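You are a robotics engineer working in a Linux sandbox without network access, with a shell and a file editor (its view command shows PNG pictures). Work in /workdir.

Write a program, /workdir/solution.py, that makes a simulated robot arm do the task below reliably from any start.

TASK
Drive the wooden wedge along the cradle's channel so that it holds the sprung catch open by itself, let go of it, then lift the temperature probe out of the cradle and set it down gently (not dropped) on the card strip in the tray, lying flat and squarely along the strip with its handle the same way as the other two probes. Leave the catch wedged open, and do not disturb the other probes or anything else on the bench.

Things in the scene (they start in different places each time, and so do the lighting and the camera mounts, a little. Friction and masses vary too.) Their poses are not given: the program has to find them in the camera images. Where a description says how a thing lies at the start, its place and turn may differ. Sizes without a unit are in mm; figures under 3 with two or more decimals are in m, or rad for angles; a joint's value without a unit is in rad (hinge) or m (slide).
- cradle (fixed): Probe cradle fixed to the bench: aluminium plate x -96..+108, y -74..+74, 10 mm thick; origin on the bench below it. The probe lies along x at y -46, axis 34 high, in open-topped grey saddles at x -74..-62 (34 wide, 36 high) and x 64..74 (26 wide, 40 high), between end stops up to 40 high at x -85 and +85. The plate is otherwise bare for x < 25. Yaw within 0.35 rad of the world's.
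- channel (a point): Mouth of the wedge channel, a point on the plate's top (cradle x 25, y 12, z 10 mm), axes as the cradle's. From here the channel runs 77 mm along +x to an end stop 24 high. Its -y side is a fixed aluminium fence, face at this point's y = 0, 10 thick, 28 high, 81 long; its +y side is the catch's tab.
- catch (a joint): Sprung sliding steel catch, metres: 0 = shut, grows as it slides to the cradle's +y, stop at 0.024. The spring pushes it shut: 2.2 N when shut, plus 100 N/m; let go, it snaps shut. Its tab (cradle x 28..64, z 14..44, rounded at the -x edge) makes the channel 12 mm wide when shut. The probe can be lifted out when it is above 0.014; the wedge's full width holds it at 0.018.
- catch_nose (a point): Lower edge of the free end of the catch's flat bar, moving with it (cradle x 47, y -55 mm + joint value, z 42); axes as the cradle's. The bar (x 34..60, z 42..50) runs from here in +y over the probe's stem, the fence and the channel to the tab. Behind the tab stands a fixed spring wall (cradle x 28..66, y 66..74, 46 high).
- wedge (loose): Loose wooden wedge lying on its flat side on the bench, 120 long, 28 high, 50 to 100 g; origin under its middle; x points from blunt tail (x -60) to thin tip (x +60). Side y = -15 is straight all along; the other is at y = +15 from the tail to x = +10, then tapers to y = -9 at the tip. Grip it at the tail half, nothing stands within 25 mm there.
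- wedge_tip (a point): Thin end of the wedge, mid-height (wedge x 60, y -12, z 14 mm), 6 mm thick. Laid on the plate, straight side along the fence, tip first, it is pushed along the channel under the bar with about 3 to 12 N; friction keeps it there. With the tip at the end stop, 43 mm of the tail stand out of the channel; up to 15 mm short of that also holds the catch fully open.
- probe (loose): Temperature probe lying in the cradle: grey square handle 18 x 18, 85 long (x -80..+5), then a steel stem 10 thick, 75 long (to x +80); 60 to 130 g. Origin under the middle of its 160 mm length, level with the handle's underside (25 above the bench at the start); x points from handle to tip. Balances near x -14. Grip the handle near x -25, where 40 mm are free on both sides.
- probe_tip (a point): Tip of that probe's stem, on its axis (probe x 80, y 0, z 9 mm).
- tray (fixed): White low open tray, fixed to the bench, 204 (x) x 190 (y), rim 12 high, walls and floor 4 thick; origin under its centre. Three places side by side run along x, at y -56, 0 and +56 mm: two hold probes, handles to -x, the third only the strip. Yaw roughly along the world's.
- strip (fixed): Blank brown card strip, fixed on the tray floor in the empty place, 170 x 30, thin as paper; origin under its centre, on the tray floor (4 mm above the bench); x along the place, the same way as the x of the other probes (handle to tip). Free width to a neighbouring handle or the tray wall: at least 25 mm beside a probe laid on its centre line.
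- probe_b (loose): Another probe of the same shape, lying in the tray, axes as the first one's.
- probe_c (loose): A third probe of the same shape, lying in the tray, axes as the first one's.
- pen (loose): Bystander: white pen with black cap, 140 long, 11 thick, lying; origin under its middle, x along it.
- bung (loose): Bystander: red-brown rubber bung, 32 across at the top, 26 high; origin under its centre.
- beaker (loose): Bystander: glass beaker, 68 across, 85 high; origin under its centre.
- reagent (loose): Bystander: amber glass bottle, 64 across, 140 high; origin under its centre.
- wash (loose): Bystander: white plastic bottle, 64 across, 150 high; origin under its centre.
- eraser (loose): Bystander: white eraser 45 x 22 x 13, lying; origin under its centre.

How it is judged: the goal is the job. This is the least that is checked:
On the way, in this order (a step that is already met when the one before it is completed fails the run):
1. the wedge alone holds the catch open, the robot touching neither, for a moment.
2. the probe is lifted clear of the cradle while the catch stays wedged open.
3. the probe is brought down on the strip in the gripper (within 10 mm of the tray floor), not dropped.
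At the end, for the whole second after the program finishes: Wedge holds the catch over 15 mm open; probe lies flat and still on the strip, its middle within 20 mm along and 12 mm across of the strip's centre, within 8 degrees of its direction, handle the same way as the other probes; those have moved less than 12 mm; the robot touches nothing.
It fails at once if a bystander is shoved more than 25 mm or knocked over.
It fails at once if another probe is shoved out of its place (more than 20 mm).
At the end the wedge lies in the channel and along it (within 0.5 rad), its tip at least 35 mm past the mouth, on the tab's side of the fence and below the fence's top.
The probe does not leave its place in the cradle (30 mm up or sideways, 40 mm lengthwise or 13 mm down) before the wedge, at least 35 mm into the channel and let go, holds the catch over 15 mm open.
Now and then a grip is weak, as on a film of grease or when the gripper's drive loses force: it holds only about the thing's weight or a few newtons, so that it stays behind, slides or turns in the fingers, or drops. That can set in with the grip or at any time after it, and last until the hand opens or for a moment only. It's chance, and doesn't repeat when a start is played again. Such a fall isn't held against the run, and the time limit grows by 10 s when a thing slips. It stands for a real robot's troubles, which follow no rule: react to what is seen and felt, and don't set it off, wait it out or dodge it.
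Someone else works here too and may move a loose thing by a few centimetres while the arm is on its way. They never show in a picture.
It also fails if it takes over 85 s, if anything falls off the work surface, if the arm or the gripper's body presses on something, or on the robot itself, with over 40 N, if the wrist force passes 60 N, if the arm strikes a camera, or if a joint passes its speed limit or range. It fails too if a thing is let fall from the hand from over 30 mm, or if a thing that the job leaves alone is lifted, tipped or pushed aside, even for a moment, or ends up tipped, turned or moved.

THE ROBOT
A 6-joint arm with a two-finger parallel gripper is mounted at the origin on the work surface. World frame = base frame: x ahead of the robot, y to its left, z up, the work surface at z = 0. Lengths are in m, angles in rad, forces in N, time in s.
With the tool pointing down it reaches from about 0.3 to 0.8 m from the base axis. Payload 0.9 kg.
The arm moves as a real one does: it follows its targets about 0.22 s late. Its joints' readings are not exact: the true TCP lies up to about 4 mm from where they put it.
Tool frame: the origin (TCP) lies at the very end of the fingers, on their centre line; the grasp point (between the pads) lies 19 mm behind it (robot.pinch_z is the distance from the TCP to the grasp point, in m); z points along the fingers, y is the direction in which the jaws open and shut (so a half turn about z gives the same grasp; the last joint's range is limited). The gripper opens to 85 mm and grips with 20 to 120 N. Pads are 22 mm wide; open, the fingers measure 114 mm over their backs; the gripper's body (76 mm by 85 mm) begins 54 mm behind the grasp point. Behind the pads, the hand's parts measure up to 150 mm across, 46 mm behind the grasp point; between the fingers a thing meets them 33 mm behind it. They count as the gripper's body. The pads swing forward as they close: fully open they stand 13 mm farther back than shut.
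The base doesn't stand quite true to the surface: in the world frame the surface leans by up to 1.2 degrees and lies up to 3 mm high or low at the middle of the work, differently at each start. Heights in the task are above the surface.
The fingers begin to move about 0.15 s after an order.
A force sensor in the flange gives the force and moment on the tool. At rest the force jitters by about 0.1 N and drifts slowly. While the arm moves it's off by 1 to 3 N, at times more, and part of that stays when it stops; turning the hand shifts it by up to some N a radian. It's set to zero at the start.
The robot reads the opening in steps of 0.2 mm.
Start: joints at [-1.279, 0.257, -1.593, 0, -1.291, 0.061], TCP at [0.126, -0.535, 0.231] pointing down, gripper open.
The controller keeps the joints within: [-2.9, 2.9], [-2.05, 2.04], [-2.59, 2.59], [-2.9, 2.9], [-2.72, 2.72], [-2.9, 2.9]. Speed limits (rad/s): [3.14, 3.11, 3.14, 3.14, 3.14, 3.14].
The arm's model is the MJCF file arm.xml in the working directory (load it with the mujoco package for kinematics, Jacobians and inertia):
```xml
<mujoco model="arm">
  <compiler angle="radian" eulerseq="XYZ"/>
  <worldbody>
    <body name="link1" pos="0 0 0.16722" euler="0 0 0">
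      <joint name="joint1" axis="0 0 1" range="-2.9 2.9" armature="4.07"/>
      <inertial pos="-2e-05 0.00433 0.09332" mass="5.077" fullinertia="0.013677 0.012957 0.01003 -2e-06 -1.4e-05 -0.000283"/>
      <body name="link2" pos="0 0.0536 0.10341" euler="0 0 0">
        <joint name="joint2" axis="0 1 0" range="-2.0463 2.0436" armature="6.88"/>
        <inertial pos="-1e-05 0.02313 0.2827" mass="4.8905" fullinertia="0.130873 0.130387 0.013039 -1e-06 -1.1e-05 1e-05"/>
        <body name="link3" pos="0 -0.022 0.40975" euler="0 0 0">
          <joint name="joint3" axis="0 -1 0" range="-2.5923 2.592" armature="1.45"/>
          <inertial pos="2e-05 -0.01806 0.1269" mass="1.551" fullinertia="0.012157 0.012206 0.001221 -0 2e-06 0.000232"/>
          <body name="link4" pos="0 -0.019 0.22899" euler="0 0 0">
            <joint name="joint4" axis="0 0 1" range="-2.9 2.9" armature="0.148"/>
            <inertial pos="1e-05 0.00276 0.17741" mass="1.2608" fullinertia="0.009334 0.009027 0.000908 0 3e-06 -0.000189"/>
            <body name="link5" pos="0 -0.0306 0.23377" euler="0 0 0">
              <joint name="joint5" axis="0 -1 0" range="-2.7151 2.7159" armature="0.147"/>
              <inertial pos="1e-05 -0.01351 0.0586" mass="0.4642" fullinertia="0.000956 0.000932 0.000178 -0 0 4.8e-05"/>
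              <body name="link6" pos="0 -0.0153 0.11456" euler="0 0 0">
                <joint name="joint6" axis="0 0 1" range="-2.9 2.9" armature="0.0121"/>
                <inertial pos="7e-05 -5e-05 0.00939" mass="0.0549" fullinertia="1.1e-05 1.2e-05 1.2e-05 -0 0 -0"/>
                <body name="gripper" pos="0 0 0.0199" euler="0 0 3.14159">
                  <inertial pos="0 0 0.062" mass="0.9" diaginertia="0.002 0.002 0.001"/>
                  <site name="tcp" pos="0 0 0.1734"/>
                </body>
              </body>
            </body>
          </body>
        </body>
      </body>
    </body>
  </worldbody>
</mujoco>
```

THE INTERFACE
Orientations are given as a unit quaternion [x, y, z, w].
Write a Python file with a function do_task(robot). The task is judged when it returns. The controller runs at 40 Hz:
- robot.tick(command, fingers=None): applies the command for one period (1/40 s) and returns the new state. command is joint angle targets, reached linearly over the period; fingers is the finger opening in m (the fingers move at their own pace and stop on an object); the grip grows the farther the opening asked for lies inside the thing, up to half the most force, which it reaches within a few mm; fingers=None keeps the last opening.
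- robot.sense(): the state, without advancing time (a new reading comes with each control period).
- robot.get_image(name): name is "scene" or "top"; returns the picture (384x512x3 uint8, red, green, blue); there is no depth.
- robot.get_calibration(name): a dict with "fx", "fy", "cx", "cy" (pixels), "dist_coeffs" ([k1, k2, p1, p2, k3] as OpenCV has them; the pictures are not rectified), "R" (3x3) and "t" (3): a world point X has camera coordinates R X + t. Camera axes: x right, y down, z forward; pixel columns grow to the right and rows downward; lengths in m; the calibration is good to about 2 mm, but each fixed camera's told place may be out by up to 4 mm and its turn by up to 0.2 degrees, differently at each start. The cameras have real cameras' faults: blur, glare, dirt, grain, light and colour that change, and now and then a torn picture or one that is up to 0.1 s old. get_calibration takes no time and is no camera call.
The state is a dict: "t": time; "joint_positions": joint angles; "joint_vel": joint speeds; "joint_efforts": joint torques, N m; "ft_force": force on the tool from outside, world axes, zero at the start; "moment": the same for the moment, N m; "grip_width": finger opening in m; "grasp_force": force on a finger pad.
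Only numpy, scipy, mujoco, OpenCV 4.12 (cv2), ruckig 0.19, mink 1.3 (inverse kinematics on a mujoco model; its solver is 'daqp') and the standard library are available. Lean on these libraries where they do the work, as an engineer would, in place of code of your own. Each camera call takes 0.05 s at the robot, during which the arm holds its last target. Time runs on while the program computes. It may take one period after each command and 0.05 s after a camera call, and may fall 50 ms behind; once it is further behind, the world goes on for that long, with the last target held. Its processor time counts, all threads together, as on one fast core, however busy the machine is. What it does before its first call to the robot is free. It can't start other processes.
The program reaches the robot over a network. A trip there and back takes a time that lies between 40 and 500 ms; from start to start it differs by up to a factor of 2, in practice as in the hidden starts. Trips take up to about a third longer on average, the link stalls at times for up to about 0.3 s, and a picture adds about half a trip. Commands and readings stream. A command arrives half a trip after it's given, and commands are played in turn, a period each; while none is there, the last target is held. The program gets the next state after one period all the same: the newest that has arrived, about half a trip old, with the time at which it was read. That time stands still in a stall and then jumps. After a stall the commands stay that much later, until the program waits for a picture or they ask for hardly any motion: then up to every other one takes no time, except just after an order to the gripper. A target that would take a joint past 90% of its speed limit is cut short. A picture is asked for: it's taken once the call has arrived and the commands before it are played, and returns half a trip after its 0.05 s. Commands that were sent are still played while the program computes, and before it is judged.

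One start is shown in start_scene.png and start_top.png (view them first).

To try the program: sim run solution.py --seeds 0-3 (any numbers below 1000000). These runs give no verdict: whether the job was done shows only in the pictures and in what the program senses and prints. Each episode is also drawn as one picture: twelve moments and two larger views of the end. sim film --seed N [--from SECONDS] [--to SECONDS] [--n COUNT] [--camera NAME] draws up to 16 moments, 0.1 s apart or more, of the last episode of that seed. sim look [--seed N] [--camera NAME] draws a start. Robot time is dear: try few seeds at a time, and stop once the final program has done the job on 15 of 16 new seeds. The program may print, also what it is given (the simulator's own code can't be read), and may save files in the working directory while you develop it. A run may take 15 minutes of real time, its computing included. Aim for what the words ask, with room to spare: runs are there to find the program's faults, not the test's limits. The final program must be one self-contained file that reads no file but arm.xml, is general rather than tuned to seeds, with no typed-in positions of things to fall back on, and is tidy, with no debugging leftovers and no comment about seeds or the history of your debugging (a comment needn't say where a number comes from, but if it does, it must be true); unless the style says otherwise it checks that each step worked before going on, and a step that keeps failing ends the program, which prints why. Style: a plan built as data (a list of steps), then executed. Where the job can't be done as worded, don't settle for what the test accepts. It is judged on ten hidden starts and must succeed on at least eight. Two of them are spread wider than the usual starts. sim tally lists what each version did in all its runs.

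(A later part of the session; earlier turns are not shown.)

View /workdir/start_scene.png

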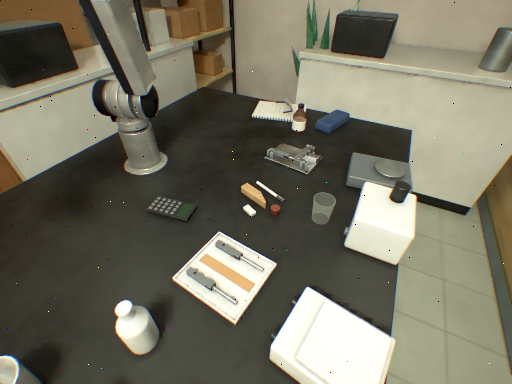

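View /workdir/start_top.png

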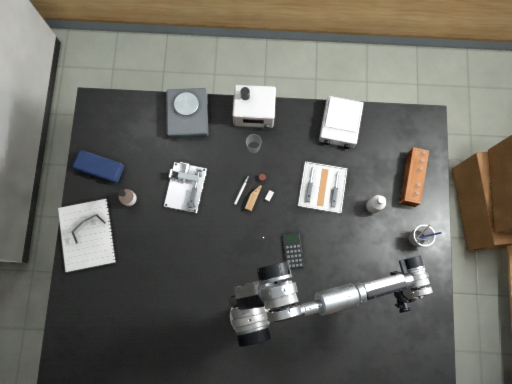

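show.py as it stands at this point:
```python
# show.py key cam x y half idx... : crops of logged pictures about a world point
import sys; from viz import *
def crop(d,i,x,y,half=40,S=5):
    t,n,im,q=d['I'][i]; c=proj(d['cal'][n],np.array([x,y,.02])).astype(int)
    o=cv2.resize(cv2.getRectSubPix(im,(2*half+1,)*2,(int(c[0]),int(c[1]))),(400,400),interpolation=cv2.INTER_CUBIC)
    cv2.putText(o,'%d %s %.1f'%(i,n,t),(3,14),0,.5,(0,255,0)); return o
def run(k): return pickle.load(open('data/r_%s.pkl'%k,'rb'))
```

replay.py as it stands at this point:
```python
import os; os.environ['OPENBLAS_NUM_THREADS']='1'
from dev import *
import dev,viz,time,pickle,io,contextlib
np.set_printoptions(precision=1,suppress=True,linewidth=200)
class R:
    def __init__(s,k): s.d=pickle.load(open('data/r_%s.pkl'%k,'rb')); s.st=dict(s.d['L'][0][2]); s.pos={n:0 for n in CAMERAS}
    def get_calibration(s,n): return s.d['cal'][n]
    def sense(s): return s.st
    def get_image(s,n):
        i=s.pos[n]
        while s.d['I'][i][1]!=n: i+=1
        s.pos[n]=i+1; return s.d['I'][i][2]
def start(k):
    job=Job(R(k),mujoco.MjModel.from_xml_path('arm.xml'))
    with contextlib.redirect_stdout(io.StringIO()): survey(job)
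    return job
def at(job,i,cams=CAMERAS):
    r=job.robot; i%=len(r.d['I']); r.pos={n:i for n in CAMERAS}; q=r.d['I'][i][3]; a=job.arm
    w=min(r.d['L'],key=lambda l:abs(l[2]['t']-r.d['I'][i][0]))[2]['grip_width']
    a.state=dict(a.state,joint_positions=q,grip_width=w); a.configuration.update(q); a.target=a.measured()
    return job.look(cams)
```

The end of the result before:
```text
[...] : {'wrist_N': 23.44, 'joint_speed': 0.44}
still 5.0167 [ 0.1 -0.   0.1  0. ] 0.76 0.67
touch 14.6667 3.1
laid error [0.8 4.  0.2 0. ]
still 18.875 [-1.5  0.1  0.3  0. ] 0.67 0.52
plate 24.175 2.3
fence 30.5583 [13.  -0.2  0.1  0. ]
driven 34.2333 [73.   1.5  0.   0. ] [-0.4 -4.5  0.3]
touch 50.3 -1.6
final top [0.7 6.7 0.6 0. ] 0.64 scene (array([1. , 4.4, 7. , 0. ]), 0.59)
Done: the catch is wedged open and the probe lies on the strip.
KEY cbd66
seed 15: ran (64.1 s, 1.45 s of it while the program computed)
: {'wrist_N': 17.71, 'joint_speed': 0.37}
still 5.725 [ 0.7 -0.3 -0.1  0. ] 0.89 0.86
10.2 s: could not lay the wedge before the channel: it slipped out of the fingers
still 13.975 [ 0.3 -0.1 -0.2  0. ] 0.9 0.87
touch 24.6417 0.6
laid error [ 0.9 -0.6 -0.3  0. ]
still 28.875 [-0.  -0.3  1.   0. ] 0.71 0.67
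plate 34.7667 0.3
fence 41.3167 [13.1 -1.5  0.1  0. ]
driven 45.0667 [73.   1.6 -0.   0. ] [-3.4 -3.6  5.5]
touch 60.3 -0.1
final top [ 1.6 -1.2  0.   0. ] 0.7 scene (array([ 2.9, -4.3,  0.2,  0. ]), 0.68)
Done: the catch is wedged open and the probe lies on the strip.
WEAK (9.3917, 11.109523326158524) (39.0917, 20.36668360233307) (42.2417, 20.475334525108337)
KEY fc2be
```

```bash
cd /workdir; sed -n '/^seed 9: /,/KEY/p' data/log_9-15.txt | tail -48; grep -hE "^seed.*: |^ +(cradle|tray) " data/log_5.txt data/log_9-15.txt | cut -c1-50; python - <<'E'
from show import *
import re
L=[]
txt=open('data/log_9-15.txt').read()
for blk in txt.split('\nseed')[:7]:
    k=re.search(r'KEY (\w+)',blk)[1]; x,y=[float(v)/1e3 for v in re.search(r'tray \[(.*?)\]',blk)[1].split()[:2]]
    d=run(k); L+=[crop(d,-1,x,y,30),crop(d,-2,x,y,30 if y>0 else 48)]
d=run('a8564'); L+=[crop(d,i,.5,-.33,45) for i in(10,11,12,13)]+[crop(d,i,.61,.337,30) for i in(15,16)]
save('z',grid(L,4))
E
python plot.py babc0 27 54
```

View /workdir/pics/z.png

View /workdir/pics/plot.png

```text
       wedge [ 507.2 -316.3   10.5   10. ] in channel [74.5  0.4 -0.7  0. ] 0.31 0.48
     39.7 check that the wedge holds
       wedge [ 511.  -318.8    8.5   10. ] in channel [77.8 -2.8 -2.6  0. ] 0.31 0.35
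       wedge [ 507.5 -316.4   10.3   10. ] in channel [74.8  0.2 -0.9  0. ] 0.31 0.47
     39.7 find the probe
     39.7 pick up the probe
       grip 47.4 0.016405 63 [-0.7  3.5  9.6]
     47.4 lay the probe on the strip
       carry 0.113 0.815 tall 0.0966516
    48.3 s: could not lay the probe on the strip: it slipped out of the fingers
     48.3 find the probe
       rough probe [ 764. -216.  -42.    0.] 0.17
       rough probe [ 396. -392. -168.   10.] 0.03
       rough probe [ 392. -388. -168.   32.] 0.03
     49.4 pick up the probe
       grip 59.2583 0.016405 63 [-1.2  2.9  9.8]
     59.3 lay the probe on the strip
       carry 0.113 0.824 tall 0.0966516
       touch 68.9583 -0.8
     69.4 check the probe
       final top [-5.7  8.8 -0.8  0. ] 0.58 scene (array([0.4, 6.5, 5.8, 0. ]), 0.58)
       laid error [-5.8  8.8 -0.8  0. ]
    70.7 s: could not check the probe: the probe does not lie squarely on the strip
     70.7 find the probe
       rough probe [724. 312.  12.   0.] 0.24
       rough probe [ 624.  288. -168.    4.] 0.52
       rough probe [ 624.  288. -168.   10.] 0.45
           [702.2 304.2  14.2   0. ] -0.81
           [ 726.1  315.  -165.8    0. ] -1.76
           [ 622.5  288.7 -167.9    0. ] 0.43
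           [ 623.   286.3 -168.4    4. ] 0.39
           [623.4 288.3  16.5   4. ] 0.51
           [698.9 300.6  14.9   4. ] -0.81
           [ 620.3  287.6 -165.    10. ] 0.31
           [620.8 286.9  16.   10. ] 0.47
           [701.8 300.8  15.1  10. ] -1.09
     70.7 pick up the probe
       rooms [13.1 13.4 13.4 13.5]
       still 74.6083 [-0.1  0.3  0.4  0. ] 0.55 0.57
       grip 81.6 0.016212 62 [-2.2  3.2 11.6]
     81.6 lay the probe on the strip
       carry 0.065 0.009 tall 0.14898005
       touch 87.525 0.3
     87.9 check the probe
       final top [ 2.5  5.6 -1.2  0. ] 0.61 scene (array([-0.1, -3.4,  3.4,  0. ]), 0.71)
    Done: the catch is wedged open and the probe lies on the strip.
    WEAK (47.55, 11.753251254558563) (47.825, 9.230334162712097) (48.075, 5.906902626156807)
    KEY a8564
seed 5: ran (54.04 s, 1.43 s of it while the progr
       cradle [ 500.7 -232.5   -8.7    0. ] [ 7.  
       tray [512.3 267.7 -18.6   0. ] [-2.6  1.2  
seed 5 drawn, picture: /workdir/pics/film_24_5.png
seed 9: ran (91.38 s, 3.95 s of it while the progr
       cradle [ 478.2 -351.1   11.2    0. ] [-7.5 
       tray [612.3 340.   16.8   0. ] [-4.9  2.5 -
seed 10: ran (54.74 s, 1.65 s of it while the prog
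       cradle [557.2 216.7 -14.5   0. ] [2.5 3.1 0
       tray [ 569.1 -279.6   13.6    0. ] [ 4.5 -1
seed 11: ran (53.34 s, 1.68 s of it while the prog
       cradle [458.2 173.1 -18.8   0. ] [ 8.9 -7.4
       tray [ 527.8 -351.8  -14.8    0. ] [ 2.8 -0
seed 12: ran (56.81 s, 1.52 s of it while the prog
       cradle [ 504.  -186.3  -12.9    0. ] [ 1.2 
       tray [592.3 331.6 -15.4   0. ] [ 6.6 -8.4  
seed 13: ran (53.38 s, 1.43 s of it while the prog
       cradle [ 464.5 -297.5   -9.4    0. ] [-8.7 
       tray [584.6 292.7 -20.    0. ] [-9.9 -8.6 -
seed 14: ran (53.98 s, 1.49 s of it while the prog
       cradle [ 561.8 -256.9   14.6    0. ] [-0.1 
       tray [627.5 192.5   8.9   0. ] [-0.2  1.2  
seed 15: ran (64.1 s, 1.45 s of it while the progr
       cradle [472.8 345.  -18.5   0. ] [1.9 5.  1
       tray [ 559.7 -170.8   -6.3    0. ] [ 6.2 -8
seed 9 drawn, picture: /workdir/pics/film_31_9.png
seed 10 drawn, picture: /workdir/pics/film_31_10.p
seed 11 drawn, picture: /workdir/pics/film_31_11.p
seed 12 drawn, picture: /workdir/pics/film_31_12.p
seed 13 drawn, picture: /workdir/pics/film_31_13.p
seed 14 drawn, picture: /workdir/pics/film_31_14.p
seed 15 drawn, picture: /workdir/pics/film_31_15.p
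```

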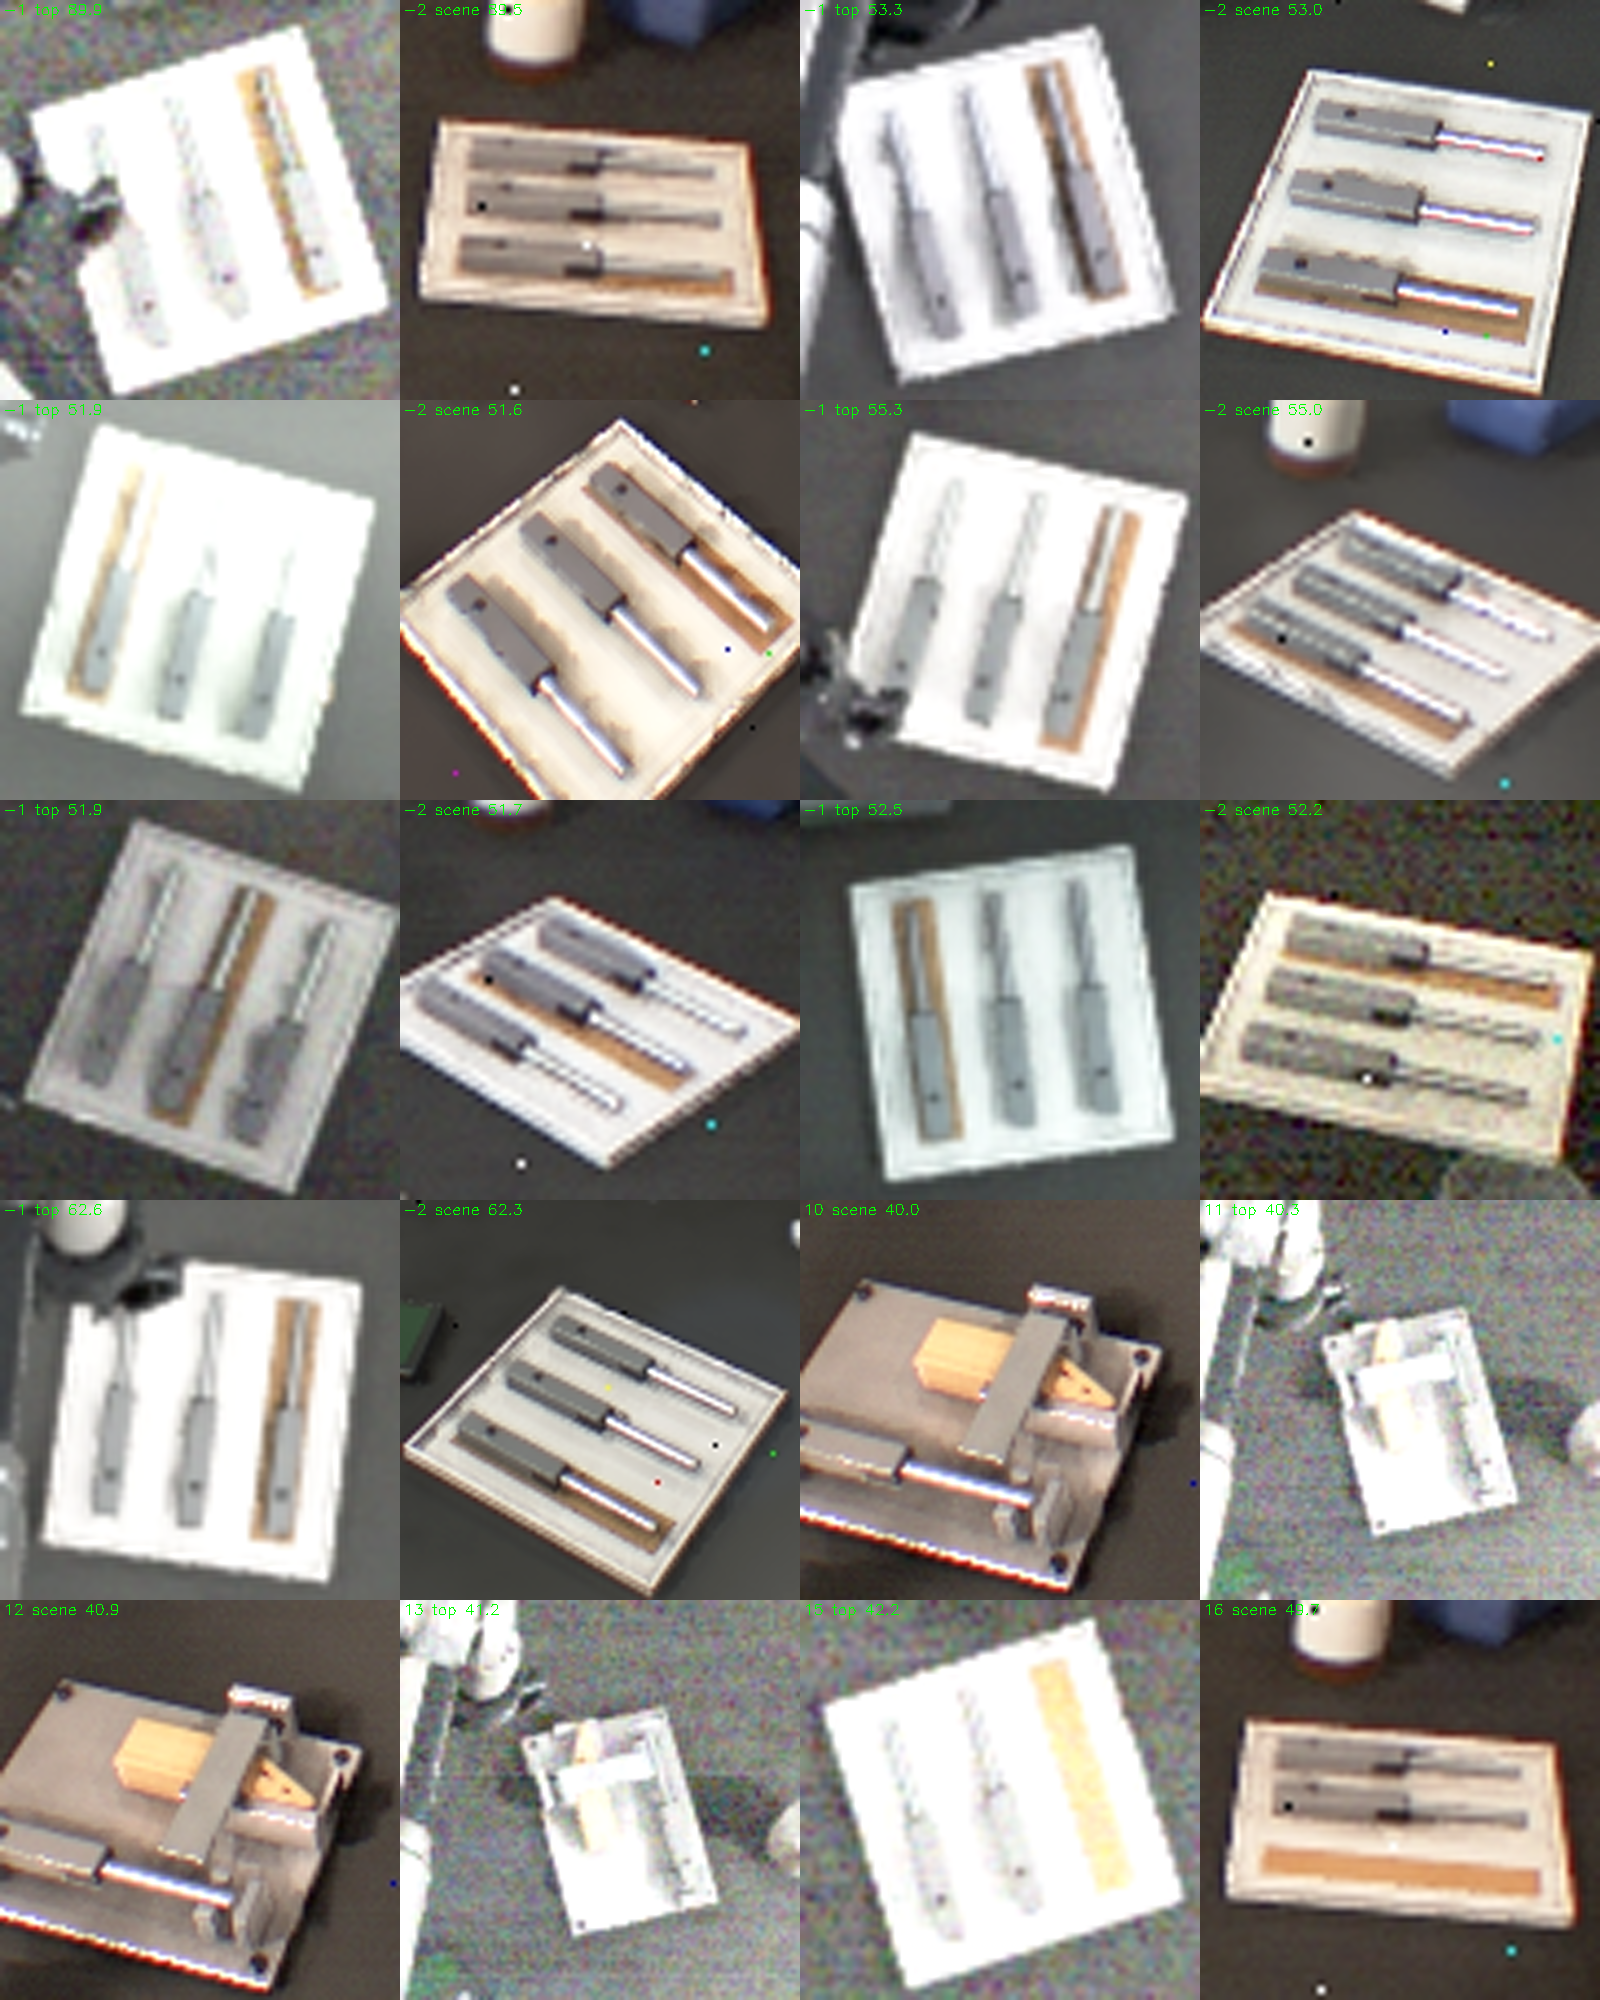

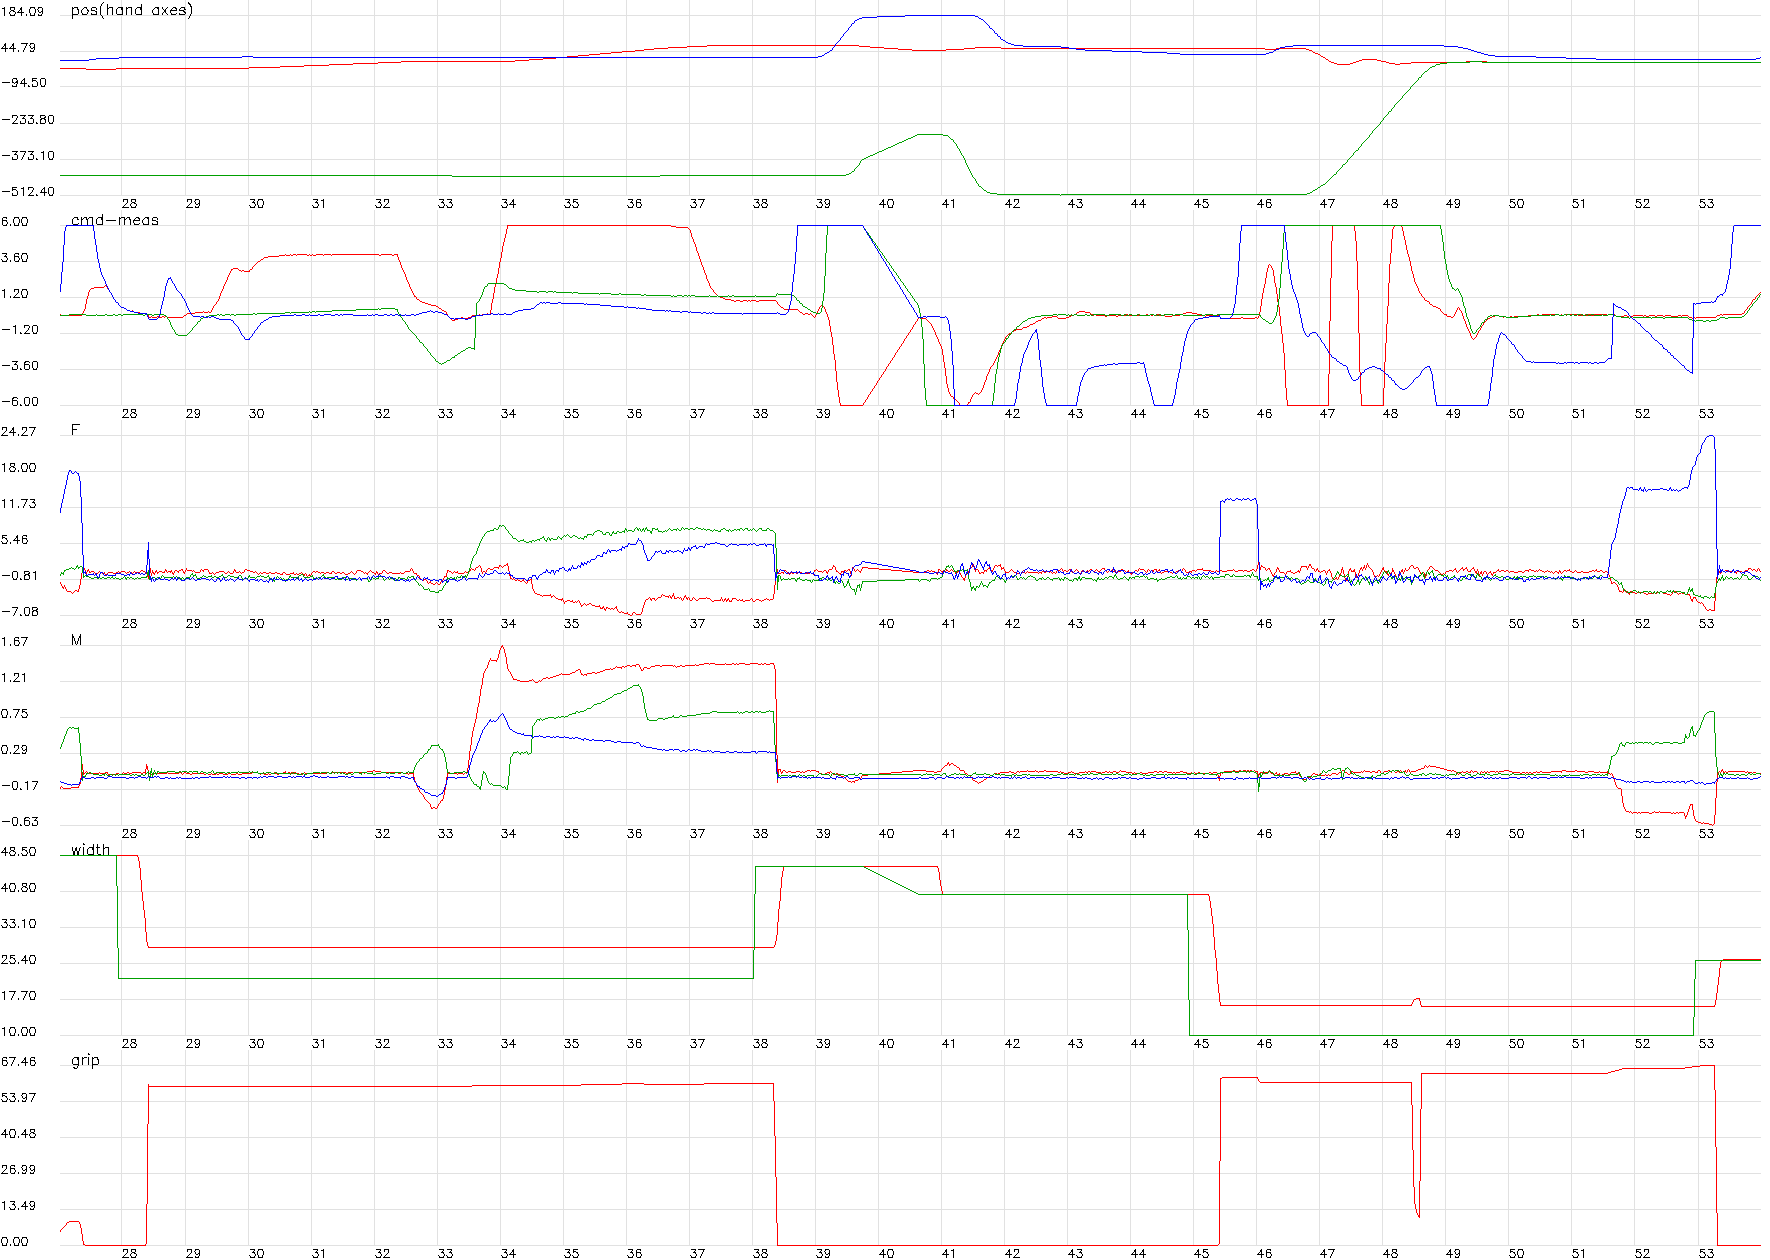

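```bash
cd /workdir; cat > t4.py <<'E'
from replay import *
import re,glob
cov=dev.coverage
def sat(p):
    return np.dstack([150*woodiness(p)/(brightness(p)+20)]*3)
ks=[('1','f2f01',0),('2','c0fb6',0)]
for f,u in(('3-8',0),('5',1),('9-15',1)):
    for m in re.finditer(r'seed (\d+): ran(.*?)KEY (\w+)',open('data/log_%s.txt'%f).read(),re.S):
        if 'Done' in m[2]: ks.append((m[1],m[3],u))
L=[]
for s,k,u in ks:
    job=start(k); vs=job.against_start(at(job,-2 if k!='a8564' else 18)); o=[]
    V=[v._replace(picture=sat(v.picture),backdrop=sat(v.backdrop)) for v in vs]
    for v,f in zip(V,job.first_views):
        st,_=refine(job.rig,[f._replace(picture=sat(f.picture))],STRIP,job.strip)
        p,q=refine_around(job.rig,[v],PROBE,st); o+=[fmt(relative(st,job.strip))[:2],fmt(relative(p,st))[:3],round(q,2)]
    print(s,u,'%.2f'%(job.strip.y-job.cradle.y),*o)
    a=job.strip; g=np.stack(np.meshgrid(np.arange(.1,-.1,-.0005),np.arange(.04,-.04,-.0005),indexing='ij'),-1)@turn2d(a.yaw).T+a[:2]
    im=job.rig.sample('top',vs[0].picture,g,.016); im[::4,80]=(255,0,0); cv2.putText(im,s,(3,14),0,.5,(0,0,255)); L.append(im)
viz.save('z',viz.grid(L,8))
E
python t4.py
```

View /workdir/pics/z.png

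```text
1 0 0.65 [-0.9 -0. ] [ 0.4 -6.2 -0.3] 0.98 [-0.9 -2.6] [-0.7 -2.6 -0.2] 0.94
2 0 -0.49 [ 0.4 -1. ] [ 3.4  2.7 -0.1] 0.84 [-1.   2.3] [ 0.4  2.6 -0.5] 0.84
3 0 0.67 [-0.5 -0.5] [ 0.4 -4.4  0. ] 0.97 [-2.7 -5.9] [ 5.  -0.7  0. ] 0.89
4 0 -0.55 [ 0.3 -0.2] [-1.2  5.1 -0. ] 0.97 [-1.2  1.6] [-1.7  3.7 -0.2] 0.87
6 0 -0.51 [ 1.6 -0.6] [-2.2  3.4  0.2] 0.92 [0.5 1.7] [ 0.4  1.8 -0.3] 0.86
7 0 0.68 [-0.2 -0.7] [ 1.8 -1.  -0.4] 0.97 [-4.5 -3.8] [4.2 1.2 0.1] 0.87
8 0 -0.67 [-0.3 -4.5] [-0.1  3.8 -0.5] 0.97 [6.8 0.1] [-9.5  7.6  1.4] 0.6
5 1 0.55 [ 2.5 -0.6] [ 2.5  0.6 -0.5] 0.96 [-0.3 -2.7] [ 5.7 -6.4 -1.1] 0.75
9 1 0.64 [3.4 1. ] [-2.5 -0.6  0.2] 0.8 [-0.3 -2.2] [-2.   4.9  0.7] 0.93
10 1 -0.55 [3.5 0.2] [ 0.  -0.   0.5] 0.97 [2.7 1.7] [-1.4 -0.8  0.3] 0.83
11 1 -0.47 [0.3 0.6] [-0.5 -1.2 -1.5] 0.9 [-0.5  2.7] [ 0.8 -2.5 -0.1] 0.85
12 1 0.46 [-0.4 -0.3] [ 3.6  2.7 -0.2] 0.96 [-3.9 -5.3] [ 4.2 -7.   1. ] 0.86
13 1 0.59 [ 0.6 -0.6] [4.  2.9 0.2] 0.88 [-2.2 -3.9] [ 4.7  6.2 -2.2] 0.83
14 1 0.50 [2.7 0.1] [-4.3  1.7 -0.4] 0.98 [ 1.1 -0.8] [-4.6  3.6 -0.5] 0.77
15 1 -0.57 [1.9 0.3] [ 0.1 -2.5  0.4] 0.98 [-0.8  1.9] [-0.2 -4.3  0.4] 0.84
```

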